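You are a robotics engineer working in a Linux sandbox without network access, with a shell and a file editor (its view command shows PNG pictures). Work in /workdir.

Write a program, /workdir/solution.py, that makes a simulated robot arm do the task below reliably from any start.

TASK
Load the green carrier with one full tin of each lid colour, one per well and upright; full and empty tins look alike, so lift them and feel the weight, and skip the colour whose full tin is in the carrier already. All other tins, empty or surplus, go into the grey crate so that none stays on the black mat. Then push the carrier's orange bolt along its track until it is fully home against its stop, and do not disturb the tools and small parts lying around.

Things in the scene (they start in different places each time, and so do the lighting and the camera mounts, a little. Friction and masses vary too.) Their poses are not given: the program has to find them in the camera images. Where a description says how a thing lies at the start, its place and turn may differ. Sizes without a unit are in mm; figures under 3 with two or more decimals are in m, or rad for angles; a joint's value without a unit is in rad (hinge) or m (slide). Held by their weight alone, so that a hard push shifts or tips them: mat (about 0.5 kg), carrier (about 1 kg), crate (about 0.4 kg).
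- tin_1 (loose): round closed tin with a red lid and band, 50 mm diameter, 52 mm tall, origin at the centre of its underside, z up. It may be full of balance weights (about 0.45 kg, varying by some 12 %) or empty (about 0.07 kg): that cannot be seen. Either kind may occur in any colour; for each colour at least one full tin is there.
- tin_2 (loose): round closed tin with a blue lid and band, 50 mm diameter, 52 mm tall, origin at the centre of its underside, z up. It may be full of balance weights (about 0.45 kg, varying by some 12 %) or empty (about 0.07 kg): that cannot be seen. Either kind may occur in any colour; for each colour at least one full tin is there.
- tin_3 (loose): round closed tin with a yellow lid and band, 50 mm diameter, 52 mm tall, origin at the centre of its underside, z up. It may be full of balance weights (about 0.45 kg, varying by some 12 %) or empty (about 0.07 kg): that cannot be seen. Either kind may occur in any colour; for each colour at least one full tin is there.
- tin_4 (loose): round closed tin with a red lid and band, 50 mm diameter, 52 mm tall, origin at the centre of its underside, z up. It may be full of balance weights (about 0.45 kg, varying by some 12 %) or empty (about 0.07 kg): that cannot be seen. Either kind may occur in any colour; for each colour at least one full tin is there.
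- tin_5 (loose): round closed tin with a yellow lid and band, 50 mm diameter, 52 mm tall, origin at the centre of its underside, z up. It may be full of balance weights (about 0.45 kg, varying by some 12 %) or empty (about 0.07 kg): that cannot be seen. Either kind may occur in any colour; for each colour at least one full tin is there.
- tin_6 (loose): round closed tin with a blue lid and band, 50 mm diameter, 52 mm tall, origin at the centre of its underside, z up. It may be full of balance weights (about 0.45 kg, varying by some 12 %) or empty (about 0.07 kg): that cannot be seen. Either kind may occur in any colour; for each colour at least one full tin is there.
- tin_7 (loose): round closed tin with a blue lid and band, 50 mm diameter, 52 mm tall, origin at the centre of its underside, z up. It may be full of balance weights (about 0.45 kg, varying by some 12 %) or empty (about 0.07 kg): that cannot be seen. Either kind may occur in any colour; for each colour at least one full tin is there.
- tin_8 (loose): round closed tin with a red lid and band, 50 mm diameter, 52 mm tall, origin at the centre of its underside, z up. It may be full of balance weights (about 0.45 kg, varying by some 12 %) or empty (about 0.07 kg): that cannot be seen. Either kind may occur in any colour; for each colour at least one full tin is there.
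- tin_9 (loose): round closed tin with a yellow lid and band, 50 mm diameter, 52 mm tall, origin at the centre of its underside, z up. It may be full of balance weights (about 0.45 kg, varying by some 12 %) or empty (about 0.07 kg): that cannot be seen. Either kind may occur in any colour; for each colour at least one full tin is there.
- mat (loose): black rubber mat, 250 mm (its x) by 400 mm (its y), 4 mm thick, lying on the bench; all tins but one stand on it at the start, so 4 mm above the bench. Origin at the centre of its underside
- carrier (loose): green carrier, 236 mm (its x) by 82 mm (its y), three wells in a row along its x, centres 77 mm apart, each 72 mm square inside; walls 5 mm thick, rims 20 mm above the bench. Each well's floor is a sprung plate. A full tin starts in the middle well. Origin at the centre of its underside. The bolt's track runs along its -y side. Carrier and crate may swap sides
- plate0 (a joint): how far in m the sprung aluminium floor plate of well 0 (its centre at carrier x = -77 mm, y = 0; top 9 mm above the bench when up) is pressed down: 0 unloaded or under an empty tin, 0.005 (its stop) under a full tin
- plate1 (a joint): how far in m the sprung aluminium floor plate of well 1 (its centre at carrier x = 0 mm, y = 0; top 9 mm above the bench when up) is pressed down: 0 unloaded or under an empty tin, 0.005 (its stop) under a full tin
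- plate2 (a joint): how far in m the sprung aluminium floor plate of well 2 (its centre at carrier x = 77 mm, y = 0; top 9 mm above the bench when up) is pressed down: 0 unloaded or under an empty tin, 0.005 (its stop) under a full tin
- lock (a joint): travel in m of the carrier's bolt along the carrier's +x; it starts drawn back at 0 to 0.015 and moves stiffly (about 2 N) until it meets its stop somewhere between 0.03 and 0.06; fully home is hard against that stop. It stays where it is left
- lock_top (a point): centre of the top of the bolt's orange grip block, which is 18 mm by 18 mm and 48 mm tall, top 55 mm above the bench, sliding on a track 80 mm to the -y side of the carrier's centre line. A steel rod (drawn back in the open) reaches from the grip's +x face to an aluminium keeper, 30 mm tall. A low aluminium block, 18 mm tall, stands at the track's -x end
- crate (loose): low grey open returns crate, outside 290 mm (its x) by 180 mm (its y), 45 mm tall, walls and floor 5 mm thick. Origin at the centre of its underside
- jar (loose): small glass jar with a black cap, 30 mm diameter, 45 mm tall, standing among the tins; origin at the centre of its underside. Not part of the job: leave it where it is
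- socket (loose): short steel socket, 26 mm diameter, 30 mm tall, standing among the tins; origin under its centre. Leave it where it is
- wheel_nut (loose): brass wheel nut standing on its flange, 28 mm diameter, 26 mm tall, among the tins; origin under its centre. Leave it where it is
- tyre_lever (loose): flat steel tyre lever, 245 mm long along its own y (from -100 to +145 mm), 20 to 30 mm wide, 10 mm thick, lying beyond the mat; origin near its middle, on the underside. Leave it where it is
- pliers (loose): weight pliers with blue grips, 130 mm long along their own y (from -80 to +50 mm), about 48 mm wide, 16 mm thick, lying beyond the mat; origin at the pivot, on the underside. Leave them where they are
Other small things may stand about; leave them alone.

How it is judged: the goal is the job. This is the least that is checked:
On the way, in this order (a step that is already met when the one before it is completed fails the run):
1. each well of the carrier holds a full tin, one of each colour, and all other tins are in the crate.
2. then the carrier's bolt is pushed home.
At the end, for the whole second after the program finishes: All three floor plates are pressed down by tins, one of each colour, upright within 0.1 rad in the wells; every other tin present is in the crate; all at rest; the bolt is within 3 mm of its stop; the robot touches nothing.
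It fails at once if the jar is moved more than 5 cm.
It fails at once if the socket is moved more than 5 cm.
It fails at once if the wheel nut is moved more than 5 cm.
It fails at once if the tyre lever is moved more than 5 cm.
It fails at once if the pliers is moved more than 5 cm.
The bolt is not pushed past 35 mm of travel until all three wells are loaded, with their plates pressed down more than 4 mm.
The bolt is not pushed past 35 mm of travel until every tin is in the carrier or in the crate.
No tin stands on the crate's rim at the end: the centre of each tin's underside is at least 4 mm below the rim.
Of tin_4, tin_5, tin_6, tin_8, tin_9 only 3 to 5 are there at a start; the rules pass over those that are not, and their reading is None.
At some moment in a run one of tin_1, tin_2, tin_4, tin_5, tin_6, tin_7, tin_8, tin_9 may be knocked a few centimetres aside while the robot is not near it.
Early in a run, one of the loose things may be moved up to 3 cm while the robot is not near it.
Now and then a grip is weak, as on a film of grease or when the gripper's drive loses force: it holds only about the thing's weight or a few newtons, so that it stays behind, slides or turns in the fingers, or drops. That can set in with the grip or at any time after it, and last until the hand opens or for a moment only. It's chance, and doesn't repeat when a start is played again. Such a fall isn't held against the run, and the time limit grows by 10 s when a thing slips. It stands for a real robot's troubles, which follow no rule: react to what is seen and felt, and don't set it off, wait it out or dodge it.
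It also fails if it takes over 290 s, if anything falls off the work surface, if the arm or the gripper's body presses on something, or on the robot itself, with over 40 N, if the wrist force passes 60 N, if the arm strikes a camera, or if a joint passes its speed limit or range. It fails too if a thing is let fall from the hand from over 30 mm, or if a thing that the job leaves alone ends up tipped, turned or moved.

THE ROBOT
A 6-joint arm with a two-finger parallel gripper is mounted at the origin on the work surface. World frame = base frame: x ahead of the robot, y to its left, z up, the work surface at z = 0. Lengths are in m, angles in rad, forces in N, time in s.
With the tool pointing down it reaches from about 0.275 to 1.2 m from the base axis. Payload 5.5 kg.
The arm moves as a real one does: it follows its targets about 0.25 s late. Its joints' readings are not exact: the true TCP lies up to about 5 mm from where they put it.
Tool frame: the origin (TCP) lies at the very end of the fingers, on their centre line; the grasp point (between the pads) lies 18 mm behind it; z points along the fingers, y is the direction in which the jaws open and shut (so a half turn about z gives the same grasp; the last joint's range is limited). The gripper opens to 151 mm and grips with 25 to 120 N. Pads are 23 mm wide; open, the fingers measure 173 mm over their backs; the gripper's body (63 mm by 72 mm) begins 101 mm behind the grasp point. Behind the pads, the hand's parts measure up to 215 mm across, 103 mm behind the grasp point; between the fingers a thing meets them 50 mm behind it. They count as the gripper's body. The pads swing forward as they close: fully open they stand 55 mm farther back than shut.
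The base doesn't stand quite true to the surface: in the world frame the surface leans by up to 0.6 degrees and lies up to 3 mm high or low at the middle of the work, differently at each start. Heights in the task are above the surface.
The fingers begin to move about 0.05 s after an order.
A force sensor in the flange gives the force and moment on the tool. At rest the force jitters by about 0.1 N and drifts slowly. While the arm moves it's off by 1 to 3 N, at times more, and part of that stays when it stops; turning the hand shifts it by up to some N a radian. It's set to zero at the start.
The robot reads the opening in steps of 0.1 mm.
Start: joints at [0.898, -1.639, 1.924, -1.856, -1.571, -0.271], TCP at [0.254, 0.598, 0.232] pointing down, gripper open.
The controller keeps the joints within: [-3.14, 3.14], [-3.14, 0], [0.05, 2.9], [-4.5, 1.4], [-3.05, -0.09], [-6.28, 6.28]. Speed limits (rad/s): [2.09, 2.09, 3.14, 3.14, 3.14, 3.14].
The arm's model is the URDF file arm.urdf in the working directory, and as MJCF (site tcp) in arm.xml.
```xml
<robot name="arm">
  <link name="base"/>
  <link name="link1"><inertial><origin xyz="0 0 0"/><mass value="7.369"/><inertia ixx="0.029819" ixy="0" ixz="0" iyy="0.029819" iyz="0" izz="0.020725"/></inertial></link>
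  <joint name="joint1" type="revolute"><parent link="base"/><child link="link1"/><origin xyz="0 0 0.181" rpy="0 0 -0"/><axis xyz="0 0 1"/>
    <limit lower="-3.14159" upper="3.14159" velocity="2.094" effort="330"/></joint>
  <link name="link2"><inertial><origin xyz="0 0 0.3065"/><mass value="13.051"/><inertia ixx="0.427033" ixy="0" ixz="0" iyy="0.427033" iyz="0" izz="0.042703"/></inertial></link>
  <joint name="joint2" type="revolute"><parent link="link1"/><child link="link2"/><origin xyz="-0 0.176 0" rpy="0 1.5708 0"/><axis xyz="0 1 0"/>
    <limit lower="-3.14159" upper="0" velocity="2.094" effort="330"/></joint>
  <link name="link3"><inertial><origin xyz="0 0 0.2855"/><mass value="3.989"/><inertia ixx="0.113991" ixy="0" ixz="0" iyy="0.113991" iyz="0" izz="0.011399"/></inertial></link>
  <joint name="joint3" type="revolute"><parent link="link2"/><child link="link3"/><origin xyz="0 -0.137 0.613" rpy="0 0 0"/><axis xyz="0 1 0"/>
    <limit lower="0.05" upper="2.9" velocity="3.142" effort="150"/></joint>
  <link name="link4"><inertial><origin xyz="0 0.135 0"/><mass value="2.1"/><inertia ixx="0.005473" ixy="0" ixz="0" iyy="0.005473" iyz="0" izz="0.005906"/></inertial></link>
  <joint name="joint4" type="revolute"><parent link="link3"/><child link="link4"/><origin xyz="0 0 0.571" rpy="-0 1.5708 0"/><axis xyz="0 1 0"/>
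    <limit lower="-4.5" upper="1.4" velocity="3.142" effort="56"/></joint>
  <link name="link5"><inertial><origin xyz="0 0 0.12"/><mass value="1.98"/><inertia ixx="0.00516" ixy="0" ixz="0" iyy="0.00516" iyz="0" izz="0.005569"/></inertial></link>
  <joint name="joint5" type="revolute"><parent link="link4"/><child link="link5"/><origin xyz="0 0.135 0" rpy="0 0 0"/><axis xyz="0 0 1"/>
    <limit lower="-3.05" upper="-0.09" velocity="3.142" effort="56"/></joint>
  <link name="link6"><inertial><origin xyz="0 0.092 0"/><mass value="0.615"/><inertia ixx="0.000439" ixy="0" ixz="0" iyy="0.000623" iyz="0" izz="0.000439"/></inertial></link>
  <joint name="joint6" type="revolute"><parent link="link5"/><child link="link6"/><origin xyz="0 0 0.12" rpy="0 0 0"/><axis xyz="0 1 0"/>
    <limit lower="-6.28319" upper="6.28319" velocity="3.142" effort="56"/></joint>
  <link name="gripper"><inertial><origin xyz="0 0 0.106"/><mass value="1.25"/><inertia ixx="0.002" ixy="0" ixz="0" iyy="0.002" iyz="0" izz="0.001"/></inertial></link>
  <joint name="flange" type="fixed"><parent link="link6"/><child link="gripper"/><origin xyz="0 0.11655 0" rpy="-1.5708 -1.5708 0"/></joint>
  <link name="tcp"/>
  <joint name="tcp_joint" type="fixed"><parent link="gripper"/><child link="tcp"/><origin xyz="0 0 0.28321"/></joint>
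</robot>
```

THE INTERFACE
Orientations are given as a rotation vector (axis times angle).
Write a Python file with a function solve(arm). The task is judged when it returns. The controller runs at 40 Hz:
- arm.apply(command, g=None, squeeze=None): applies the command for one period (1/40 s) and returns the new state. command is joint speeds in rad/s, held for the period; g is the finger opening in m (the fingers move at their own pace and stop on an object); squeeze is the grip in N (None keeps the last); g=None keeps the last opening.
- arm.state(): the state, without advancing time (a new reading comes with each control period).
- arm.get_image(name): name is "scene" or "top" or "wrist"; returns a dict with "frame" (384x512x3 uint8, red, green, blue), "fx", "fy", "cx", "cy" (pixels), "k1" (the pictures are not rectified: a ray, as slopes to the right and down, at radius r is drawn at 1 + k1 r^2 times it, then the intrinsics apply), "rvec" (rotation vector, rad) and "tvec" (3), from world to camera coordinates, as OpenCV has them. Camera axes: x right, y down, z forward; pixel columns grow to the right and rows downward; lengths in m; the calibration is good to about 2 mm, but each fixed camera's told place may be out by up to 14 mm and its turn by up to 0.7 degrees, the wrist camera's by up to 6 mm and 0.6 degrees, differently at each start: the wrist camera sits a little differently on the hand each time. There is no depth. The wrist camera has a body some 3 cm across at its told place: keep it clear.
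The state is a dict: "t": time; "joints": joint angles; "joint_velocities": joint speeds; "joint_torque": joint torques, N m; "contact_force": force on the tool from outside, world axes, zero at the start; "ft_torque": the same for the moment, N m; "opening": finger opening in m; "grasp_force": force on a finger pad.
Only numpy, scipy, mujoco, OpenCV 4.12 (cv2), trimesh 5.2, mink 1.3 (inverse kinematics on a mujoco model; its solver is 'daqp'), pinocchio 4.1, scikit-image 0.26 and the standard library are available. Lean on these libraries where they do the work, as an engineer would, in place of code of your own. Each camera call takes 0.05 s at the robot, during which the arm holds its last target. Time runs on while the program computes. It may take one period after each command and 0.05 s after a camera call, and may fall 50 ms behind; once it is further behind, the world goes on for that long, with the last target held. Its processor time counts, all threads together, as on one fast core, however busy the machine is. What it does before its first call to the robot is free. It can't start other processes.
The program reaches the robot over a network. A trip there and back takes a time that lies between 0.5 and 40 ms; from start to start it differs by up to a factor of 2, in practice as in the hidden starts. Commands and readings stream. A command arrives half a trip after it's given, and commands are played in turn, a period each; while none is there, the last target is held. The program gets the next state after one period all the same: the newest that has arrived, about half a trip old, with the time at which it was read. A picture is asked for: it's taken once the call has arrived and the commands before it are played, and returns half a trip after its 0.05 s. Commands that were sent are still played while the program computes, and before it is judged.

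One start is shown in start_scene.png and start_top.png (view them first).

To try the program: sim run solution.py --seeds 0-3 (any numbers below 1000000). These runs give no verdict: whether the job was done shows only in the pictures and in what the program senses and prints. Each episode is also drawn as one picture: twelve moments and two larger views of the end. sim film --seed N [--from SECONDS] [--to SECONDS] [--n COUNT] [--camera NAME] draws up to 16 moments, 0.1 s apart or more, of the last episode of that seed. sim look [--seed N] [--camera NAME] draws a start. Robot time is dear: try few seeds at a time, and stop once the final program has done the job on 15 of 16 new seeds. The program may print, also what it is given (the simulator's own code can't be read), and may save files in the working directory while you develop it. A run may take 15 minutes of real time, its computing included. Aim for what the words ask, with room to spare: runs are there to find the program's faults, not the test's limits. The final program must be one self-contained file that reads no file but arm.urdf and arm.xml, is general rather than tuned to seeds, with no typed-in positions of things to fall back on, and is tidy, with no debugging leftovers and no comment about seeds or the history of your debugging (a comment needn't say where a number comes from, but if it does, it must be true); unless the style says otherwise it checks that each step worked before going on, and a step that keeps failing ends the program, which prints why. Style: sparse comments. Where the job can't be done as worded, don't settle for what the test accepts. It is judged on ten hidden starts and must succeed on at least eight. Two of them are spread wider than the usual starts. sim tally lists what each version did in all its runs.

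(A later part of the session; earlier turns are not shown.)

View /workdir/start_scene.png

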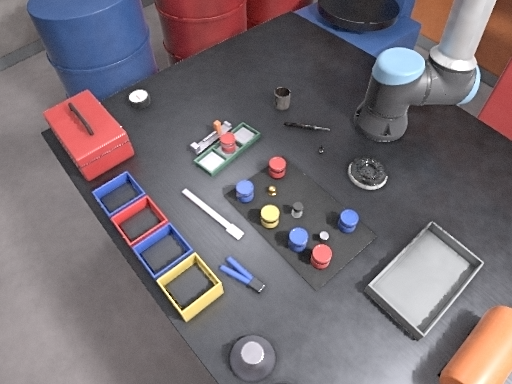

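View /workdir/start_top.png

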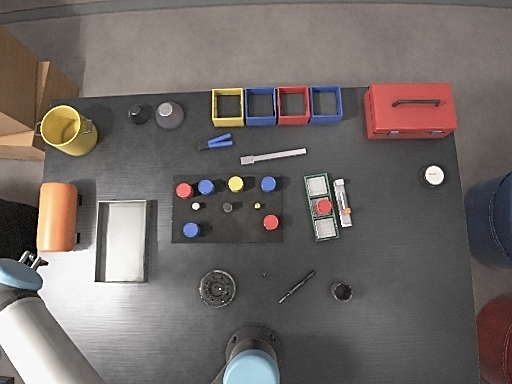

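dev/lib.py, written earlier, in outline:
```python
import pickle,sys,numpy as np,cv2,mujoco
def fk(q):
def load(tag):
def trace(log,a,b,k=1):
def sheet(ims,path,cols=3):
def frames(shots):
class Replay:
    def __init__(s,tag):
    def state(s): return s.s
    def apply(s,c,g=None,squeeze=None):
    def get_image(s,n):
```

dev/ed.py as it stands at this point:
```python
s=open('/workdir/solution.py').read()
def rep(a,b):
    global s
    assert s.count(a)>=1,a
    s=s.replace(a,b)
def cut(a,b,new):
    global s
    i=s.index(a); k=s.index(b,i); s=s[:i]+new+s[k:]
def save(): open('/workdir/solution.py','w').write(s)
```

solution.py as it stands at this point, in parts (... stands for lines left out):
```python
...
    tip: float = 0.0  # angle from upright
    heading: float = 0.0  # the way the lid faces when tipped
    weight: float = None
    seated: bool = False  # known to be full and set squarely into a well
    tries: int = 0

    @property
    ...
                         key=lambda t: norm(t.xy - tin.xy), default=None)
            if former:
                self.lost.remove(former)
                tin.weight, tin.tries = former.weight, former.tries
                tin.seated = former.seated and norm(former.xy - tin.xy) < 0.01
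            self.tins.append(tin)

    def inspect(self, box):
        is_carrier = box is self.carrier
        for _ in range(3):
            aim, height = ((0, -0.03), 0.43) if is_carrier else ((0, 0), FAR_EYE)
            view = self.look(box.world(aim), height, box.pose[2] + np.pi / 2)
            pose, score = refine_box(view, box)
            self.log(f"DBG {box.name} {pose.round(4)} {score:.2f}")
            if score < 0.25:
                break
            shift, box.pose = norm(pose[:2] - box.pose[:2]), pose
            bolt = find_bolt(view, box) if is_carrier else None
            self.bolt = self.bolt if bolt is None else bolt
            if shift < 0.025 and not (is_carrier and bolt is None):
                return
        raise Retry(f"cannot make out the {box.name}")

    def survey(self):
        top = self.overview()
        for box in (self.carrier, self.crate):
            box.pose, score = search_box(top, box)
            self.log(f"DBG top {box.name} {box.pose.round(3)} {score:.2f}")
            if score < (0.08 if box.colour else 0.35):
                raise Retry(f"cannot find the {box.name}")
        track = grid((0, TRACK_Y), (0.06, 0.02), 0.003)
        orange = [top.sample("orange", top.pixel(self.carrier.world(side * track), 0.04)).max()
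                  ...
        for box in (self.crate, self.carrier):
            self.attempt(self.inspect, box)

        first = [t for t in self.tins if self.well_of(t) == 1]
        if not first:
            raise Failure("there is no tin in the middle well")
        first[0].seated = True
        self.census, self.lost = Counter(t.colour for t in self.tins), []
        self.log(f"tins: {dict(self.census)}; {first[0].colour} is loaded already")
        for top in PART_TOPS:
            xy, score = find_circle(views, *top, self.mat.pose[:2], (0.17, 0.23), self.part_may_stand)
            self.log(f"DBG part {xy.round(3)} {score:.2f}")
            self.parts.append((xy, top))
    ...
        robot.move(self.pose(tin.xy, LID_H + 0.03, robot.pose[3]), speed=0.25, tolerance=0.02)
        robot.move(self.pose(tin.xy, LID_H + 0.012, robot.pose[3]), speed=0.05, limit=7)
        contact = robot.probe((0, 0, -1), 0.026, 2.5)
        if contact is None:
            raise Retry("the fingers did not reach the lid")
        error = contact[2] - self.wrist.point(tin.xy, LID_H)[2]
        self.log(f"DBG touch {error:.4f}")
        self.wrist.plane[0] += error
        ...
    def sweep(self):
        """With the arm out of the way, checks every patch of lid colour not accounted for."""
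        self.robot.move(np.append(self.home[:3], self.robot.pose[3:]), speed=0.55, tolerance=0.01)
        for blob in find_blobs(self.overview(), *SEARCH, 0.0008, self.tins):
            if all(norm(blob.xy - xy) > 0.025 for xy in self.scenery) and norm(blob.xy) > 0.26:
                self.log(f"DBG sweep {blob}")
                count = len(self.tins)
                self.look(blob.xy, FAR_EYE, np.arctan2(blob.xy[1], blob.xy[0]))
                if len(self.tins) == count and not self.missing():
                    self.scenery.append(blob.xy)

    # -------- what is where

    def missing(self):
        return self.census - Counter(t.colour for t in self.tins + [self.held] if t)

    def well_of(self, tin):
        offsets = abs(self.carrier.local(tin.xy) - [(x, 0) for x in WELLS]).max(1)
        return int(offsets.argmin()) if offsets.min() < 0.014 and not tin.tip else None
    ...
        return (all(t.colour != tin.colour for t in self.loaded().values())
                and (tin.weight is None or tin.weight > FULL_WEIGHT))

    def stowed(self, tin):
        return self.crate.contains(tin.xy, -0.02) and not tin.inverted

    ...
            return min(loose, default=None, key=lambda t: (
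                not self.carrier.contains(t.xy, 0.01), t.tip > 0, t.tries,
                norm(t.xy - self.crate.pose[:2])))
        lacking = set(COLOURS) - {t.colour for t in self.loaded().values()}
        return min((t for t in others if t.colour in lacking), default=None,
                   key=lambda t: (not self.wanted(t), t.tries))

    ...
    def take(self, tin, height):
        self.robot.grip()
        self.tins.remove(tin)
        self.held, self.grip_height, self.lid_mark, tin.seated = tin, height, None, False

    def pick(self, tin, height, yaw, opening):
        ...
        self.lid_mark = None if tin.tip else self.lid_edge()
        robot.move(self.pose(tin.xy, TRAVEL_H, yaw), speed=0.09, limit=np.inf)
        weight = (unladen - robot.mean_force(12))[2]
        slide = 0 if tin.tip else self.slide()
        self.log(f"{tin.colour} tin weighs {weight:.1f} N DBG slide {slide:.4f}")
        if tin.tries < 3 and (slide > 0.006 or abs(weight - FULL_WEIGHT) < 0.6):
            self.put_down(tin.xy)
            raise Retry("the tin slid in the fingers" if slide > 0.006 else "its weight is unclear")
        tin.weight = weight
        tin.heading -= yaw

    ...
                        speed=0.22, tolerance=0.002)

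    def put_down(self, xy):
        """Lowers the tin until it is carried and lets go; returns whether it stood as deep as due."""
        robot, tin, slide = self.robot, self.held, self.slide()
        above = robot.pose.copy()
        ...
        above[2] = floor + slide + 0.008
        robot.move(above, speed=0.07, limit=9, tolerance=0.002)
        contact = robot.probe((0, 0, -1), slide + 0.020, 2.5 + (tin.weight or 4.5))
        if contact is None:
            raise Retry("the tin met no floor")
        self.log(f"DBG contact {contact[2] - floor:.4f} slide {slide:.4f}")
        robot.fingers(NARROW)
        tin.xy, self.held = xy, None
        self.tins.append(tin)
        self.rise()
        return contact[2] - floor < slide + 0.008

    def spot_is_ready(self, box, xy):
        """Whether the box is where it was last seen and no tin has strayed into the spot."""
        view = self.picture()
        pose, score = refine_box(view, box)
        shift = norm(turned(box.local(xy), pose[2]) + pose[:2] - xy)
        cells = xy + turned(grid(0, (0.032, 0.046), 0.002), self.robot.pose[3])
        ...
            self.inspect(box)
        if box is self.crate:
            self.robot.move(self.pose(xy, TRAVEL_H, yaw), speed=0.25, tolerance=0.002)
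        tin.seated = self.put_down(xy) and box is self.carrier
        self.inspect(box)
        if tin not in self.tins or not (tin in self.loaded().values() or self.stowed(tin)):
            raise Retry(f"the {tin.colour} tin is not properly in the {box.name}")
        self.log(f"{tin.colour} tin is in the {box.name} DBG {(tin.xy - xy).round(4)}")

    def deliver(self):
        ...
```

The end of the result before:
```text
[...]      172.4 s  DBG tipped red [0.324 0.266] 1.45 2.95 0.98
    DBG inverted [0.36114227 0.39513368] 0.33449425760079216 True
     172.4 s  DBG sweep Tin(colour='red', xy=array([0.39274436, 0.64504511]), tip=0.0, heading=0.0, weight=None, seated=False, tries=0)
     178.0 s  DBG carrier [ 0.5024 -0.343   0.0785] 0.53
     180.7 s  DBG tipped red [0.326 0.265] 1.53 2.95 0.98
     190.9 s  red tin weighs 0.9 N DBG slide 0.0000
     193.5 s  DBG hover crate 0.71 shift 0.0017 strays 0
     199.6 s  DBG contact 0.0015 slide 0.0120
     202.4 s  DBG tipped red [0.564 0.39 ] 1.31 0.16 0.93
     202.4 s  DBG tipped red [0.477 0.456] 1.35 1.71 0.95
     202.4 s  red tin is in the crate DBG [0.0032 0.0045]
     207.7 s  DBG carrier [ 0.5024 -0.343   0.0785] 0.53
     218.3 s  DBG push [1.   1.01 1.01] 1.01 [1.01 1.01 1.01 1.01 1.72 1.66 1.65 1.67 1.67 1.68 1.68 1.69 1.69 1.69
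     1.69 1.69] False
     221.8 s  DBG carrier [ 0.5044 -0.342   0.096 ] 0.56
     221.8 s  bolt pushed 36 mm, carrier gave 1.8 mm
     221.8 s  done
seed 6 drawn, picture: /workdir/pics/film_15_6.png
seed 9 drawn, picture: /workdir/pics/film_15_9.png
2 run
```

```bash
cd /workdir; python - <<'E'
import sys;sys.path.insert(0,'dev')
from lib import *
log,shots=load('37b5')
F=[cv2.resize(f[:200,130:400],None,fx=2,fy=2) for f,s in zip(frames(shots),shots) if any(abs(s['state']['t']-t)<.3 for t in(16,116.5,126.7,146.6)) or 127<s['state']['t']<132]
sheet(F,'pics/m.png',3)
log,shots=load('7deb'); trace(log,67.5,71.5,6)
E
```

View /workdir/pics/m.png

```text
67.50 [549.92 459.39  56.87] [-0.2  1.5 -0.1] op 49.4 gf 14.7 0.0 cmd 0.130
67.65 [549.91 459.39  46.57] [-0.4  1.2 -1. ] op 49.4 gf 14.7 0.0 cmd 0.085
67.80 [549.85 459.36  37.53] [-0.2  1.4 -0.4] op 49.4 gf 14.7 0.0 cmd 0.024
67.95 [549.79 459.33  31.59] [ 0.   0.9 -1.2] op 49.4 gf 14.7 0.0 cmd 0.000
68.10 [549.8  459.33  28.87] [-0.3  0.9 -1.4] op 49.4 gf 14.7 0.0 cmd 0.000
68.25 [549.82 459.35  27.85] [-0.2  1.  -0.9] op 49.4 gf 14.7 0.0 cmd 0.000
68.40 [549.85 459.36  27.44] [-0.   0.9 -0.8] op 49.4 gf 14.7 0.0 cmd 0.015
68.55 [549.86 459.36  26.74] [ 0.1  1.  -0.9] op 49.4 gf 14.7 0.0 cmd 0.015
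68.70 [549.85 459.36  25.74] [-0.4  0.7 -1. ] op 49.4 gf 14.7 0.0 cmd 0.015
68.85 [549.85 459.36  24.61] [ 0.1  0.8 -0.6] op 49.4 gf 14.7 0.0 cmd 0.015
69.00 [549.85 459.36  23.44] [ 0.1  0.7 -1.1] op 49.4 gf 14.7 0.0 cmd 0.015
69.15 [549.85 459.36  22.25] [ 0.   0.9 -1.1] op 49.4 gf 14.7 0.0 cmd 0.015
69.30 [549.85 459.36  21.05] [-0.4  0.4 -0.9] op 49.4 gf 14.7 0.0 cmd 0.015
69.45 [549.85 459.36  19.85] [-0.4  1.1 -0.8] op 49.4 gf 14.7 0.0 cmd 0.015
69.60 [549.85 459.36  18.65] [-0.   0.6 -0.8] op 49.4 gf 14.7 0.0 cmd 0.015
69.75 [549.85 459.36  17.45] [-0.7  1.4 -0.6] op 49.4 gf 14.7 0.0 cmd 0.015
69.90 [549.89 459.38  16.27] [-0.3  1.   1.1] op 49.4 gf 14.9 0.0 cmd 0.015
70.05 [549.96 459.44  15.19] [-0.8  0.3  1.3] op 49.4 gf 14.7 0.0 cmd 0.015
70.20 [549.96 459.43  13.99] [-0.6  0.5  1.4] op 49.4 gf 14.7 0.0 cmd 0.015
70.35 [549.95 459.43  12.79] [-0.5  0.7  0.9] op 49.5 gf 14.7 0.0 cmd 0.015
70.50 [549.95 459.43  11.58] [-0.5  0.6  1. ] op 49.5 gf 14.7 0.0 cmd 0.015
70.65 [549.95 459.43  10.38] [-0.4  0.8  1.2] op 49.5 gf 14.7 0.0 cmd 0.015
70.80 [549.95 459.43   9.18] [-0.7  0.9  1.2] op 49.5 gf 14.7 0.0 cmd 0.015
70.95 [550.08 459.5    8.14] [-2.7  0.1 10.2] op 49.1 gf 25.4 0.0 cmd 0.231
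71.10 [550.12 459.52   8.37] [-0.3  0.9 -0.6] op 49.1 gf 25.8 0.0 cmd 0.000
71.25 [549.89 459.4    8.8 ] [-0.2  0.5 -0.9] op 49.1 gf 25.9 0.0 cmd 0.000
71.40 [549.93 459.42   9.16] [-0.3  0.8 -0. ] op 59.0 gf 0.0 0.06 cmd 0.000
```

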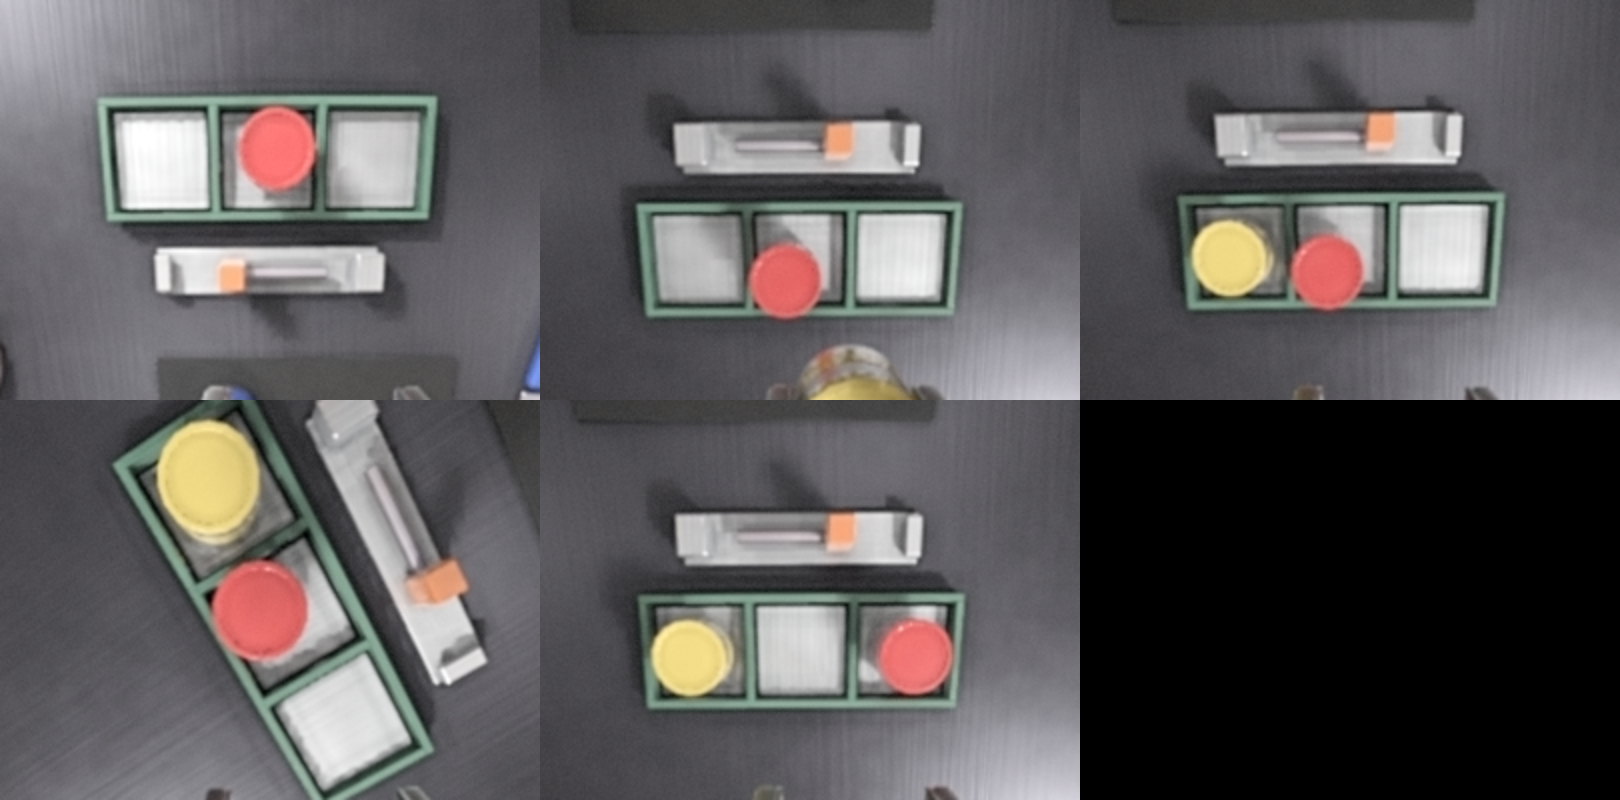

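```bash
cd /workdir; rm dev/patch.py; cp solution.py dev/solution_dbg.py; python - <<'E'
import sys,re;sys.path.insert(0,'dev')
import ed
from ed import *
rep("    seated: bool = False  # known to be full and set squarely into a well\n","    seat: np.ndarray = None  # where in the carrier it was known to stand, full and upright\n")
rep('''                tin.weight, tin.tries = former.weight, former.tries
                tin.seated = former.seated and norm(former.xy - tin.xy) < 0.01
''','''                tin.weight, tin.seat, tin.tries = former.weight, former.seat, former.tries
''')
cut("    def inspect(","    def survey",'''    def inspect(self, box):
        aim, height = ((0, -0.03), 0.43) if box is self.carrier else ((0, 0), FAR_EYE)
        for _ in range(3):
            view = self.look(box.world(aim), height, box.pose[2] + np.pi / 2)
            pose, score = refine_box(view, box)
            if score < 0.25:
                break
            shift, box.pose = norm(pose[:2] - box.pose[:2]), pose
            if shift < 0.025:
                return self.check_carrier(view) if box is self.carrier else None
        raise Retry(f"cannot make out the {box.name}")

    def check_carrier(self, view):
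        for tin in self.loaded().values():
            if not self.in_well(tin) or norm(self.carrier.local(tin.xy) - tin.seat) > 0.005:
                self.log(f"the {tin.colour} tin has shifted in the carrier")
                tin.seat = None
        bolt = find_bolt(view, self.carrier)
        if bolt is None:
            raise Retry("cannot make out the bolt")
        self.bolt = bolt

''')
cut("        first = [t for t","        self.census, self.lost =",'''        first = min(self.tins, key=lambda t: norm(t.xy - self.carrier.pose[:2]))
        if self.in_well(first):
            first.seat = self.carrier.local(first.xy)
''')
rep('''self.log(f"tins: {dict(self.census)}; {first[0].colour} is loaded already")''','''self.log(f"tins: {dict(self.census)}; loaded already: {list(self.loaded())}")''')
cut("    def well_of(","    def stowed",'''    def in_well(self, tin):
        offsets = abs(self.carrier.local(tin.xy) - [(x, 0) for x in WELLS]).max(1)
        return offsets.min() < 0.014 and not tin.tip

    def loaded(self):
        return {t.colour: t for t in self.tins if t.seat is not None}

    def wanted(self, tin):
        """Whether the carrier lacks this colour and the tin may be a full one."""
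        return tin.colour not in self.loaded() and (tin.weight is None or tin.weight > FULL_WEIGHT)

''')
rep('''        lacking = set(COLOURS) - {t.colour for t in self.loaded().values()}
        return min((t for t in others if t.colour in lacking), default=None,''','''        return min((t for t in others if t.colour not in self.loaded()), default=None,''')
rep("self.lid_mark, tin.seated = tin, height, None, False","self.lid_mark, tin.seat = tin, height, None, None")
cut("        slide = 0 if tin.tip else self.slide()","        tin.weight = weight",'''        self.log(f"{tin.colour} tin weighs {weight:.1f} N")
        weak = robot.state["grasp_force"] < 0.75 * SQUEEZE or (not tin.tip and self.slide() > 0.006)
        if tin.tries < 4 and (weak or abs(weight - FULL_WEIGHT) < 0.6):
            self.put_down(tin.xy)
            raise Retry(("the grip is slipping" if weak else "the weight is unclear") + "; put back")
''')
rep('''        if contact is None:
            raise Retry("the tin met no floor")
''','')
rep('''"""Lowers the tin until it is carried and lets go; returns whether it stood as deep as due."""''','''"""Lowers the tin until it is carried and lets go; returns whether it went deep enough."""''')
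rep("return contact[2] - floor < slide + 0.008","return contact is None or contact[2] - floor < slide + 0.007")
cut("        tin.seated = self.put_down","        if tin not in self.tins or not (tin in",'''        deep_enough = self.put_down(xy)
        self.attempt(self.inspect, box)
        if box is self.carrier and deep_enough and self.in_well(tin):
            tin.seat = box.local(tin.xy)
''')
cut("        for blob in find_blobs(self.overview()","    # -------- what is where",'''        for blob in find_blobs(self.overview(), *SEARCH, 0.0008, self.tins):
            likely = self.missing() or any(box.contains(blob.xy, 0.15)
                                           for box in (self.mat, self.crate, self.carrier))
            if likely and norm(blob.xy) > 0.26 and all(norm(blob.xy - xy) > 0.025
                                                       for xy in self.scenery):
                self.look(blob.xy, FAR_EYE, np.arctan2(blob.xy[1], blob.xy[0]))

''')
rep('''f"{tin.colour} tin is in the {box.name} DBG {(tin.xy - xy).round(4)}"''','''f"{tin.colour} tin is in the {box.name}"''')
ed.s=re.sub(r'\n *(self\.log\(f"DBG|print\("DBG).*','',ed.s)
rep("xy, score = find_circle(views, *top, self.mat.pose[:2]","xy, _ = find_circle(views, *top, self.mat.pose[:2]")
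rep("pose, score = refine_box(view, box)\n        shift = norm(turned","pose, _ = refine_box(view, box)\n        shift = norm(turned")
save()
E
grep -n "DBG\|seated\|well_of" solution.py; awk 'length>100{print FILENAME": "FNR": "length}' solution.py; wc -l solution.py; sed -n '/^class Job/,$p' solution.py
```

```text
solution.py: 599: 101
solution.py: 899: 102
solution.py: 1018: 101
1211 solution.py
class Job:
    def __init__(self, arm):
        self.robot = Robot(arm)
        self.wrist, self.top = Calibration(), Calibration()
        self.carrier = Box("carrier", (0.118, 0.041), 0.020, np.vstack(
            [rectangle(0, 0.118, 0.041)] + [rectangle(x, 0.036, 0.036, -1) for x in WELLS]), "green")
        self.crate = Box("crate", (0.145, 0.090), 0.045, np.vstack(
            [rectangle(0, 0.145, 0.090), rectangle(0, 0.140, 0.085, -1)]))
        self.mat = None  # the patch on which the tins stood at the start
        self.tins, self.lost, self.census = [], [], Counter()
        self.parts, self.scenery = [], []
        self.bolt, self.bolt_start, self.bolt_drag = None, None, []
        self.held, self.grip_height, self.lid_mark = None, None, None
        self.home = self.robot.pose.copy()
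        position, rot = self.robot.forward(self.robot.joints)
        self.eye_offset = (self.picture().eye - position) @ rot

    def log(self, text):
        print(f"{self.robot.state['t']:6.1f} s  {text}")

    def attempt(self, step, *args):
        for _ in range(3):
            try:
                return step(*args)
            except Retry as trouble:
                self.log(trouble)
                reason = trouble
                self.rise()
        raise Failure(f"{step.__name__} keeps failing: {reason}")

    # -------- poses

    def pose(self, xy, height, yaw, tilt=0.0):
        return np.append(self.wrist.point(xy, height), (yaw, tilt))

    def yaws(self, yaw, period):
        """The yaws that differ from this one by whole periods, nearest to the hand's first."""
        current = self.robot.pose[3]
        options = yaw + period * (round((current - yaw) / period) + np.arange(-18, 19))
        return sorted(options[abs(options) < MAX_YAW], key=lambda option: abs(option - current))

    def eye_pose(self, xy, height, yaw):
        return self.pose(xy, height, yaw) - np.append(orientation(yaw, 0) @ self.eye_offset, (0, 0))

    def rise(self):
        pose = self.robot.pose.copy()
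        pose[2] = max(pose[2], self.wrist.point(pose[:2], TRAVEL_H)[2])
        self.robot.move(pose, speed=0.15, limit=np.inf, tolerance=0.02)
        if pose[4]:
            self.robot.move(np.append(pose[:4], 0), tolerance=0.02)

    # -------- looking

    def picture(self):
        robot, joints = self.robot, self.robot.joints
        return View(robot.arm.get_image("wrist"), self.wrist, 160 if robot.holding else 183,
                    lambda correction: robot.forward(joints + correction))

    def overview(self):
        return View(self.robot.arm.get_image("top"), self.top)

    def look(self, xy, height, yaw):
        """Picture from above xy, with the hand at this yaw or half a turn from it."""
        poses = [self.eye_pose(xy, height, option) for option in self.yaws(yaw, np.pi)]
        self.robot.move(max(poses, key=lambda p: min(norm(p[:2]), MIN_REACH)), tolerance=0.002)
        view = self.picture()
        self.update_tins(view)
        return view

    def find_tins(self, view):
        """Upright tins, and tipped ones too where a tin is not accounted for."""
        centre, half = view.eye[:2], 0.7 * view.eye[2]
        seen = find_upright(view, centre, half)

        def unexplained():
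            return [t for t in self.tins + self.lost * bool(self.missing()) if view.shows_well(t.xy)
                    and all(t.colour != s.colour or norm(t.xy - s.xy) > 0.015 for s in seen)]

        colours = set(self.missing()) | {t.colour for t in unexplained()}
        for blob in find_blobs(view, centre, half, 0.0007, seen) if colours else []:
            if blob.colour in colours and view.shows_well(blob.xy):
                tin, score = fit_tipped(view, blob, seen)
                if score > 0.87 and all(norm(tin.xy - s.xy) > 1.6 * TIN_R for s in seen):
                    seen.append(tin)
        rest = unexplained()
        tin = rest and find_inverted(view, {t.colour for t in rest}, [t.xy for t in rest], seen)
        return seen + [tin] if tin else seen

    def update_tins(self, view):
        seen, in_view = self.find_tins(view), [view.shows_well(t.xy) for t in self.tins]
        cost = np.array([[min(norm(t.xy - s.xy), 0.08) if t.colour == s.colour else 0.08
                          for s in seen] for t in self.tins]).reshape(len(self.tins), len(seen))
        pairs = {i: j for i, j in zip(*linear_sum_assignment(cost))
                 if cost[i, j] < (0.08 if in_view[i] else 0.048)}
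        for i, j in pairs.items():
            self.tins[i].xy, self.tins[i].tip = seen[j].xy, seen[j].tip
            self.tins[i].heading = seen[j].heading
        self.lost += [t for i, t in enumerate(self.tins) if in_view[i] and i not in pairs]
        self.tins = [t for t in self.tins if t not in self.lost]
        for tin in (s for j, s in enumerate(seen) if j not in pairs.values()):
            former = min((t for t in self.lost if t.colour == tin.colour),
                         key=lambda t: norm(t.xy - tin.xy), default=None)
            if former:
                self.lost.remove(former)
                tin.weight, tin.seat, tin.tries = former.weight, former.seat, former.tries
            self.tins.append(tin)

    def inspect(self, box):
        aim, height = ((0, -0.03), 0.43) if box is self.carrier else ((0, 0), FAR_EYE)
        for _ in range(3):
            view = self.look(box.world(aim), height, box.pose[2] + np.pi / 2)
            pose, score = refine_box(view, box)
            if score < 0.25:
                break
            shift, box.pose = norm(pose[:2] - box.pose[:2]), pose
            if shift < 0.025:
                return self.check_carrier(view) if box is self.carrier else None
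        raise Retry(f"cannot make out the {box.name}")

    def check_carrier(self, view):
        for tin in self.loaded().values():
            if not self.in_well(tin) or norm(self.carrier.local(tin.xy) - tin.seat) > 0.005:
                self.log(f"the {tin.colour} tin has shifted in the carrier")
                tin.seat = None
        bolt = find_bolt(view, self.carrier)
        if bolt is None:
            raise Retry("cannot make out the bolt")
        self.bolt = bolt

    def survey(self):
        top = self.overview()
        for box in (self.carrier, self.crate):
            box.pose, score = search_box(top, box)
            if score < (0.08 if box.colour else 0.35):
                raise Retry(f"cannot find the {box.name}")
        track = grid((0, TRACK_Y), (0.06, 0.02), 0.003)
        orange = [top.sample("orange", top.pixel(self.carrier.world(side * track), 0.04)).max()
                  for side in (1, -1)]
        self.carrier.pose[2] += np.pi * np.argmax(orange)

        lids = [t for t in find_blobs(top, *SEARCH, 0.001, max_aspect=1.7)
                if not self.carrier.contains(t.xy, 0.02)]
        if len(lids) < 4:
            raise Retry("cannot find the tins")
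        middle = np.median([t.xy for t in lids], 0)
        lids = [t for t in lids if norm(t.xy - middle) < 0.34]
        centre, size, angle = cv2.minAreaRect(np.float32([t.xy for t in lids]))
        angle = np.radians(angle) + np.pi / 2 * (size[0] > size[1])
        self.mat = Box("mat", (min(size) / 2, max(size) / 2), FLOOR, None, None,
                       np.append(centre, self.yaws(angle, np.pi)[0]))
        self.scenery = [b.xy for b in find_blobs(top, *SEARCH, 0.0008)
                        if all(norm(b.xy - t.xy) > 0.01 for t in lids)]
        return lids

    def study_mat(self):
        """Calibrates the wrist camera on the tins, then finds them and the small parts."""
        self.wrist, yaw, views = Calibration(), self.mat.pose[2], []
        for quarter, height, along in ((0, 0.53, -0.06), (0, 0.44, 0.06), (1, NEAR_EYE, 0),
                                       (2, 0.44, 0.06), (2, 0.53, -0.03)):
            turn = -np.sign(yaw) * quarter * np.pi / 2
            self.robot.move(self.eye_pose(self.mat.world((0, along)), height, yaw + turn))
            views.append(self.picture())
        for _ in range(2):
            error = calibrate(self.wrist, views)
        if error > 1.2:
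            raise Retry("the wrist camera's pictures do not agree with each other")
        self.robot.correction = self.wrist.joints
        for view in views:
            self.update_tins(view)
        return views

    def take_stock(self, top_lids, views):
        offsets = [t.xy - s.xy for t in self.tins for s in top_lids
                   if t.colour == s.colour and norm(t.xy - s.xy) < 0.045]
        shift = np.median(offsets, 0) if offsets else np.zeros(2)
        self.top.mount[:3] += self.overview().rot @ np.append(shift, 0)
        for box in (self.mat, self.crate, self.carrier):
            box.pose[:2] += shift
        self.scenery = [xy + shift for xy in self.scenery]
        for lid in top_lids:
            if all(norm(lid.xy + shift - t.xy) > 0.02 for t in self.tins):
                self.look(lid.xy + shift, FAR_EYE, self.robot.pose[3])
        for box in (self.crate, self.carrier):
            self.attempt(self.inspect, box)

        first = min(self.tins, key=lambda t: norm(t.xy - self.carrier.pose[:2]))
        if self.in_well(first):
            first.seat = self.carrier.local(first.xy)
        self.census, self.lost = Counter(t.colour for t in self.tins), []
        self.log(f"tins: {dict(self.census)}; loaded already: {list(self.loaded())}")
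        for top in PART_TOPS:
            xy, _ = find_circle(views, *top, self.mat.pose[:2], (0.17, 0.23), self.part_may_stand)
            self.parts.append((xy, top))

    def part_may_stand(self, xy):
        taken = np.array([t.xy for t in self.tins] + [place for place, _ in self.parts])
        room = np.repeat([0.036, 0.02], [len(self.tins), len(self.parts)])
        return ((cdist(xy, taken) > room).all(1) & self.mat.contains(xy, (0.04, 0.1))
                & ~self.crate.contains(xy, 0.025) & ~self.carrier.contains(xy, (0.02, 0.07)))

    def feel_height(self):
        """Touches a lid, since pictures cannot tell how far above the fingertips the camera is."""
        robot, tin = self.robot, self.next_tin()
        if tin is None:
            raise Retry("there is no tin on the mat")
        robot.opening = 0.0
        view = self.look(tin.xy, NEAR_EYE, robot.pose[3])
        if tin not in self.tins or tin.tip:
            raise Retry(f"the {tin.colour} tin is not where it was")
        robot.move(self.pose(tin.xy, LID_H + 0.03, robot.pose[3]), speed=0.25, tolerance=0.02)
        robot.move(self.pose(tin.xy, LID_H + 0.012, robot.pose[3]), speed=0.05, limit=7)
        contact = robot.probe((0, 0, -1), 0.026, 2.5)
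        if contact is None:
            raise Retry("the fingers did not reach the lid")
        error = contact[2] - self.wrist.point(tin.xy, LID_H)[2]
        self.wrist.plane[0] += error
        self.wrist.mount[:3] += view.rot @ (0, 0, error)
        self.rise()

    def recheck_parts(self, view):
        """Where a part seems to have been moved, both places are kept clear from then on."""
        for old, top in self.parts[:len(PART_TOPS)]:
            if norm(old - view.eye[:2]) < 0.12:
                xy, score = find_circle([view], *top, old, 0.04, self.part_may_stand)
                if score > 0.47:
                    self.parts.append((xy, top))

    def search_around(self, xy):
        for yaw in self.robot.pose[3] + np.array([0, np.pi / 2]):
            if self.missing():
                self.look(xy, FAR_EYE + 0.05, yaw)

    def sweep(self):
        """With the arm out of the way, checks every patch of lid colour not accounted for."""
        self.robot.move(np.append(self.home[:3], self.robot.pose[3:]), speed=0.55, tolerance=0.01)
        for blob in find_blobs(self.overview(), *SEARCH, 0.0008, self.tins):
            likely = self.missing() or any(box.contains(blob.xy, 0.15)
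                                           for box in (self.mat, self.crate, self.carrier))
            if likely and norm(blob.xy) > 0.26 and all(norm(blob.xy - xy) > 0.025
                                                       for xy in self.scenery):
                self.look(blob.xy, FAR_EYE, np.arctan2(blob.xy[1], blob.xy[0]))

    # -------- what is where

    def missing(self):
        return self.census - Counter(t.colour for t in self.tins + [self.held] if t)

    def in_well(self, tin):
        offsets = abs(self.carrier.local(tin.xy) - [(x, 0) for x in WELLS]).max(1)
        return offsets.min() < 0.014 and not tin.tip

    def loaded(self):
        return {t.colour: t for t in self.tins if t.seat is not None}

    def wanted(self, tin):
        """Whether the carrier lacks this colour and the tin may be a full one."""
        return tin.colour not in self.loaded() and (tin.weight is None or tin.weight > FULL_WEIGHT)

    def stowed(self, tin):
        return self.crate.contains(tin.xy, -0.02) and not tin.inverted

    def next_tin(self):
        others = [t for t in self.tins if t not in self.loaded().values()]
        loose = [t for t in others if not self.stowed(t)]
        if loose or self.missing():
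            return min(loose, default=None, key=lambda t: (
                not self.carrier.contains(t.xy, 0.01), t.tip > 0, t.tries,
                norm(t.xy - self.crate.pose[:2])))
        return min((t for t in others if t.colour not in self.loaded()), default=None,
                   key=lambda t: (not self.wanted(t), t.tries))

    def obstacles(self, without=None):
        rows = [(*t.xy, TIN_R + 0.008 * (t.tip > 0), LID_H) for t in self.tins if t is not without]
        rows += [(*xy, radius + 0.004, height + 0.004) for xy, (radius, height) in self.parts]
        rows += [(*self.carrier.world(self.bolt), 0.013, BOLT_TOP)]
        rows += [(*self.carrier.world((x, TRACK_Y)), 0.014, 0.03) for x in np.arange(-3, 5) * 0.02]
        for box in (self.crate, self.carrier):
            rows += [(*xy, 0.002, box.rim) for xy in box.world(box.edges[::2, :2])]
        return np.array(rows)

    # -------- planning

    def plan_grasp(self, tin):
        """Height, yaw and opening that keep the hand furthest from everything else."""
        obstacles, height = self.obstacles(tin), FLOOR + GRIP_H
        if 0 < tin.tip < 2.7:
            yaws = self.yaws(tin.heading, np.pi / 2 if abs(tin.tip - np.pi / 2) < 0.3 else np.pi)
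            if not self.carrier.contains(tin.xy, 0.03):
                height = tin.centre_height - 0.016
        else:
            yaws = self.yaws(self.robot.pose[3], np.pi / 18)
        for opening, enough in ((OPEN, 0.004), (NARROW, 0.0)):
            gaps = np.array([hand_gap(obstacles, tin.xy, height - SWING, y, opening) for y in yaws])
            best = np.argmax(np.minimum(gaps, 0.025) - 0.003 * abs(yaws - self.robot.pose[3]))
            if gaps[best] > enough:
                return height, yaws[best], opening
        raise Retry(f"there is no room for the fingers around the {tin.colour} tin")
< truncated lines 302-316 >
...78, 0, 0.078) for y in (-0.038, 0.038)])
        others = self.crate.world(grid(0, (0.105, 0.05), 0.007).reshape(-1, 2))
        best = 0.002, None, None
        for spots, turns in ((slots, [np.pi / 2]), (others, [np.pi / 2, 0])):
            for xy in sorted(spots, key=lambda p: -norm(p - self.mat.pose[:2])):
                room = tin_gap(obstacles, xy)
                for yaw in self.crate.pose[2] + np.array(turns if room > best[0] else []):
                    gap = min(room, hand_gap(obstacles, xy, FLOOR + GRIP_H, yaw, NARROW))
                    if gap > 0.006:
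                        return xy, yaw
                    best = max(best, (gap, xy, yaw), key=lambda option: option[0])
        if best[1] is None:
            raise Failure("no room is left in the crate")
        return best[1:]

    def turning_room(self, obstacles, xy, heading):
        """Clearance for the hand leaning either way along this heading."""
        if norm(xy) < 0.42 or abs(unit(heading) @ xy) > 0.6 * norm(xy):
            return -np.inf  # the wrist would come too near the base
        gaps = [hand_gap(obstacles, xy - 0.012 * side * unit(heading), 0.015, heading, OPEN,
                         side * np.pi / 4) for side in (1, -1)]
        return min(*gaps, tin_gap(obstacles, xy) - 0.011)

    def turning_spot(self):
        obstacles = self.obstacles()
        spots = self.mat.world(grid(0, self.mat.half, 0.02).reshape(-1, 2))
        options = [(xy, np.arctan2(xy[1], xy[0]) + np.pi / 2 + skew)
                   for xy in spots for skew in (0, -0.4, 0.4)]
        return max(options, key=lambda option: min(self.turning_room(obstacles, *option), 0.03)
                   - 0.01 * norm(option[0] - self.robot.pose[:2]))

    def route(self, goal):
        """Two via points that keep the load from passing over tins or near the small parts."""
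        start = self.robot.pose[:2]
        tall = [t.xy for t in self.tins] + [self.carrier.world(self.bolt)]
        parts = [xy for xy, _ in self.parts]
        side = turned(goal - start, np.pi / 2) / max(norm(goal - start), 1e-6)

        def cost(vias):
            ends = np.array([start, *vias, goal])
            points = np.linspace(ends[:-1], ends[1:], 16).reshape(-1, 2)
            lengths = np.tile(norm(np.diff(ends, axis=0)) / 16, 16)
            risk = (8 * np.clip((0.07 - cdist(points, tall).min(1)) / 0.02, 0, 1)
                    + 30 * np.clip((0.08 - cdist(points, parts).min(1)) / 0.04, 0, 1) ** 2
                    + 99 * (norm(points) < MIN_REACH))
            return lengths @ (1 + risk)

        options = product(((0.1, 0.5), (0.1, 0.8), (0.3, 0.7), (0.5, 0.85)),
                          product((0, 0.03, -0.03, 0.06, -0.06, 0.1, -0.1), repeat=2))
        return min((start + np.outer(along, goal - start) + np.outer(across, side)
                    for along, across in options), key=cost)

    # -------- handling

    def lid_edge(self):
        """Where the held tin's lid ends, seen from the camera; it draws in as the tin slides."""
        view, pose = self.picture(), self.robot.pose
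        along = np.arange(0.02, -0.045, -0.0005)
        cells = pose[:2] + turned(np.stack(np.meshgrid(along, [-0.003, 0, 0.003]), -1), pose[3])
        height = pose[2] - self.wrist.point(pose[:2], 0)[2] - GRIP_H + TIN_H
        value = view.sample(self.held.colour, view.pixel(cells, height)).mean(0)
        brightest = np.maximum.accumulate(value)
        return along[np.argmax((value < 0.5 * brightest) & (brightest > 20))]

    def slide(self):
        """Estimate of how far the held tin has slid down in the fingers."""
        if self.lid_mark is None:
            return 0.012
        return min(2 * abs(self.lid_edge() - self.lid_mark), 0.035)

    def close_look(self, tin):
        """Looks until the tin's place and the grasp for it stay the same."""
        yaw = self.plan_grasp(tin)[1] if not tin.tip else self.robot.pose[3]
        for _ in range(3):
            before = tin.xy
            aside = (-0.05, 0, 0.05)[tin.tries % 3] * unit(yaw + np.pi / 2)  # in case of glare
            self.recheck_parts(self.look(tin.xy + aside, NEAR_EYE, yaw))
            if tin not in self.tins:
                raise Retry(f"the {tin.colour} tin is not where it was")
            grasp = self.plan_grasp(tin)
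            yaw = grasp[1]
            if norm(tin.xy - before) < 0.008 and abs(np.sin(yaw - self.robot.pose[3])) < 0.6:
                return grasp
        raise Retry(f"the {tin.colour} tin does not stay put")

    def take(self, tin, height):
        self.robot.grip()
        self.tins.remove(tin)
        self.held, self.grip_height, self.lid_mark, tin.seat = tin, height, None, None

    def pick(self, tin, height, yaw, opening):
        robot = self.robot
        robot.opening = opening
        robot.move(self.pose(tin.xy, LID_H + 0.022, yaw), speed=0.25, tolerance=0.003)
        astray = tin.tip or not self.mat.contains(tin.xy, 0.02)
        try:
            if astray:  # things that have not been mapped may stand next to it
                robot.move(self.pose(tin.xy, LID_H, yaw), speed=0.06, limit=8, tolerance=0.003)
            robot.move(self.pose(tin.xy, height - SWING, yaw), speed=0.012 if astray else 0.06,
                       limit=6 if astray else 8)
        except Retry:
            tips = tin.xy + (opening / 2 + 0.011) * unit(yaw + np.array([np.pi / 2, -np.pi / 2]))
            self.parts += [(xy, (0, LID_H)) for xy in tips]
            raise
        unladen = robot.mean_force()
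        self.take(tin, height)
        self.lid_mark = None if tin.tip else self.lid_edge()
        robot.move(self.pose(tin.xy, TRAVEL_H, yaw), speed=0.09, limit=np.inf)
        weight = (unladen - robot.mean_force(12))[2]
        self.log(f"{tin.colour} tin weighs {weight:.1f} N")
        weak = robot.state["grasp_force"] < 0.75 * SQUEEZE or (not tin.tip and self.slide() > 0.006)
        if tin.tries < 4 and (weak or abs(weight - FULL_WEIGHT) < 0.6):
            self.put_down(tin.xy)
            raise Retry(("the grip is slipping" if weak else "the weight is unclear") + "; put back")
        tin.weight = weight
        tin.heading -= yaw

    def carry(self, xy, yaw):
        start = self.robot.pose
        points = np.array([start[:2], *self.route(xy), xy])
        covered = np.cumsum(norm(np.diff(points, axis=0)) + 1e-6)
        yaws = start[3] + (yaw - start[3]) * covered / covered[-1]
        self.robot.move(*(self.pose(p, TRAVEL_H, y) for p, y in zip(points[1:], yaws)),
                        speed=0.22, tolerance=0.002)

    def put_down(self, xy):
        """Lowers the tin until it is carried and lets go; returns whether it went deep enough."""
        robot, tin, slide = self.robot, self.held, self.slide()
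        above = robot.pose.copy()
        floor = self.wrist.point(xy, self.grip_height)[2]
        above[2] = floor + slide + 0.008
        robot.move(above, speed=0.07, limit=9, tolerance=0.002)
        contact = robot.probe((0, 0, -1), slide + 0.020, 2.5 + (tin.weight or 4.5))
        robot.fingers(NARROW)
        tin.xy, self.held = xy, None
        self.tins.append(tin)
        self.rise()
        return contact is None or contact[2] - floor < slide + 0.007

    def spot_is_ready(self, box, xy):
        """Whether the box is where it was last seen and no tin has strayed into the spot."""
        view = self.picture()
        pose, _ = refine_box(view, box)
        shift = norm(turned(box.local(xy), pose[2]) + pose[:2] - xy)
        cells = xy + turned(grid(0, (0.032, 0.046), 0.002), self.robot.pose[3])
        px = view.pixel(cells, LID_H)
        unknown = view.clear(px) & ~view.hidden_by(self.tins, cells, LID_H, 0.005)
        strays = max((view.sample(colour, px)[unknown] > 35).sum() for colour in COLOURS)
        return shift < 0.005 and (box is self.carrier or strays < 20)

    def store(self, box):
        tin = self.held
        for last_try in (False, False, True):
            if box is self.carrier:
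                xy, yaw = self.well_spot()
                self.carry(xy, yaw)
            else:  # stop short, with the camera over the spot
                xy, yaw = self.crate_spot()
                yaw += np.pi * (unit(yaw) @ (xy - self.mat.pose[:2]) < 0)
                yaw = self.yaws(yaw, 2 * np.pi)[0]
                self.carry(xy - 0.09 * unit(yaw), yaw)
            if last_try or self.spot_is_ready(box, xy):
                break
            self.inspect(box)
        if box is self.crate:
            self.robot.move(self.pose(xy, TRAVEL_H, yaw), speed=0.25, tolerance=0.002)
        deep_enough = self.put_down(xy)
        self.attempt(self.inspect, box)
        if box is self.carrier and deep_enough and self.in_well(tin):
            tin.seat = box.local(tin.xy)
        if tin not in self.tins or not (tin in self.loaded().values() or self.stowed(tin)):
            raise Retry(f"the {tin.colour} tin is not properly in the {box.name}")
        self.log(f"{tin.colour} tin is in the {box.name}")

    def deliver(self):
        tin = self.held
        if tin.weight is None:
            self.carry(tin.xy, self.robot.pose[3])
            self.put_down(tin.xy)
        elif tin.inverted or (tin.tip and self.wanted(tin)):
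            xy, heading = self.turning_spot()
            self.carry(xy, self.yaws(heading - tin.heading, np.pi)[0])
            self.put_down(xy)
            self.look(xy, NEAR_EYE, self.robot.pose[3])
        else:
            self.store(self.carrier if self.wanted(tin) else self.crate)

    def turn_up(self, tin, heading):
        """Grips a tipped tin with the hand leaning over its lid and turns it a quarter turn up."""
        robot = self.robot
        yaw = self.yaws(heading, np.pi)[0]
        tilt = np.sign(np.cos(yaw - heading)) * min(tin.tip, np.pi / 2) / 2

        def around(height, tilt, depth):
            return self.pose(tin.xy, height, yaw, tilt) + np.append(
                depth * orientation(yaw, tilt)[:, 2], (0, 0))

        robot.opening = OPEN
        robot.move(around(0.11, tilt, 0.016 + SWING), speed=0.25, tolerance=0.003)
        robot.move(around(tin.centre_height, tilt, 0.016 + SWING), speed=0.05, limit=8)
        self.take(tin, FLOOR + TIN_H / 2 - 0.016 * np.cos(tilt))
        robot.move(around(0.06, tilt, 0.016), speed=0.06, limit=np.inf, tolerance=0.01)
        robot.move(around(0.06, -tilt, 0.016))
        self.put_down(tin.xy)
        self.look(tin.xy, NEAR_EYE, yaw)
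        self.log(f"{tin.colour} tin turned")

    def handle(self, tin):
        tin.tries += 1
        self.robot.opening = OPEN
        grasp = self.close_look(tin)
        if tin.inverted or (tin.tip and tin.weight is not None and self.wanted(tin)):
            across = np.arctan2(tin.xy[1], tin.xy[0]) + np.pi / 2
            heading = tin.heading if tin.tip < 2.7 else across
            if (self.mat.contains(tin.xy, 0.03)
                    and self.turning_room(self.obstacles(tin), tin.xy, heading) > 0.005):
                return self.turn_up(tin, heading)
        self.pick(tin, *grasp)
        self.deliver()

    def recover(self):
        robot = self.robot
        if self.held and not robot.holding:
            self.held.xy = robot.position[:2]
            self.lost.append(self.held)
            self.held = None
        if not robot.holding:
            robot.fingers(max(robot.opening, NARROW))
        self.rise()
        if self.lost and self.missing():
            self.search_around(self.lost[-1].xy)
        else:
            self.look(robot.pose[:2], FAR_EYE, robot.pose[3])

    def sort_tins(self):
        best, setbacks = 0, 0
        while setbacks <= MAX_SETBACKS:
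            reason = "handling the tins brings no progress"
            try:
                if self.held:
                    self.deliver()
                elif self.next_tin():
                    self.handle(self.next_tin())
                else:
                    self.sweep()
                    if self.missing():
                        raise Retry(f"cannot find these tins: {dict(self.missing())}")
                    self.inspect(self.carrier)
                    if not self.next_tin() and not self.missing():
                        if len(self.loaded()) == len(WELLS):
                            return
                        raise Retry("the carrier is not fully loaded")
            except Retry as trouble:
                self.log(trouble)
                reason = trouble
                self.attempt(self.recover)
            done = len(self.loaded()) + sum(self.stowed(t) for t in self.tins)
            best, setbacks = max(best, done), 0 if done > best else setbacks + 1
        raise Failure(reason)

    def push_bolt(self):
        """The carrier slides under little more force than the bolt, so the stop is felt as a
        small lasting rise on the pads, and confirmed by the carrier having given way."""
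        robot, carrier, drag = self.robot, self.carrier, self.bolt_drag
        self.bolt_start = self.bolt[0] if self.bolt_start is None else self.bolt_start
        lids = np.mean([t.xy for t in self.loaded().values()], 0)
        yaw, direction, gap = self.yaws(carrier.pose[2], np.pi)[0], unit(carrier.pose[2]), 0.008
        behind = carrier.world((self.bolt[0] - BOLT_HALF - PAD_HALF - gap, TRACK_Y))
        robot.opening = 0.0
        robot.move(self.pose(behind, BOLT_TOP + 0.025, yaw), speed=0.3, tolerance=0.003)
        robot.fingers(0.0)
        robot.move(self.pose(behind, 0.030, yaw), speed=0.05, limit=8)

        def stiffened():
            if robot.state["grasp_force"] > 0.3:
                drag.append(robot.state["grasp_force"])
            return len(drag) > 40 and min(drag[-12:]) > 1.2 * np.median(drag) + 0.05

        distance = gap + self.bolt_start + BOLT_TRAVEL[1] - self.bolt[0] + 0.004
        contact = robot.probe(np.append(direction, 0), distance, 9.0, stiffened)
        held_fast = contact is not None and bool(drag) and max(drag[-12:]) > 3.5
        del drag[-12:]
        robot.move(robot.pose - np.append(0.005 * direction, (0, 0, 0)), tolerance=0.003)
        self.rise()
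        self.inspect(carrier)
        if len(self.loaded()) < len(WELLS):
            raise Failure("a tin has left its well")
        given = (np.mean([t.xy for t in self.loaded().values()], 0) - lids) @ direction
        travel = self.bolt[0] - self.bolt_start
        self.log(f"bolt pushed {1000 * travel:.0f} mm, carrier gave {1000 * given:.1f} mm")
        if travel < BOLT_TRAVEL[0] - 0.003 or not (held_fast or given > 0.0007):
            raise Retry("the bolt is not at its stop")

    def run(self):
        top_lids = self.attempt(self.survey)
        self.take_stock(top_lids, self.attempt(self.study_mat))
        self.attempt(self.feel_height)
        self.sort_tins()
        self.attempt(self.push_bolt)
        self.log("done")


def solve(arm):
    try:
        Job(arm).run()
    except (Failure, Retry) as reason:
        print("stopped:", reason)
```

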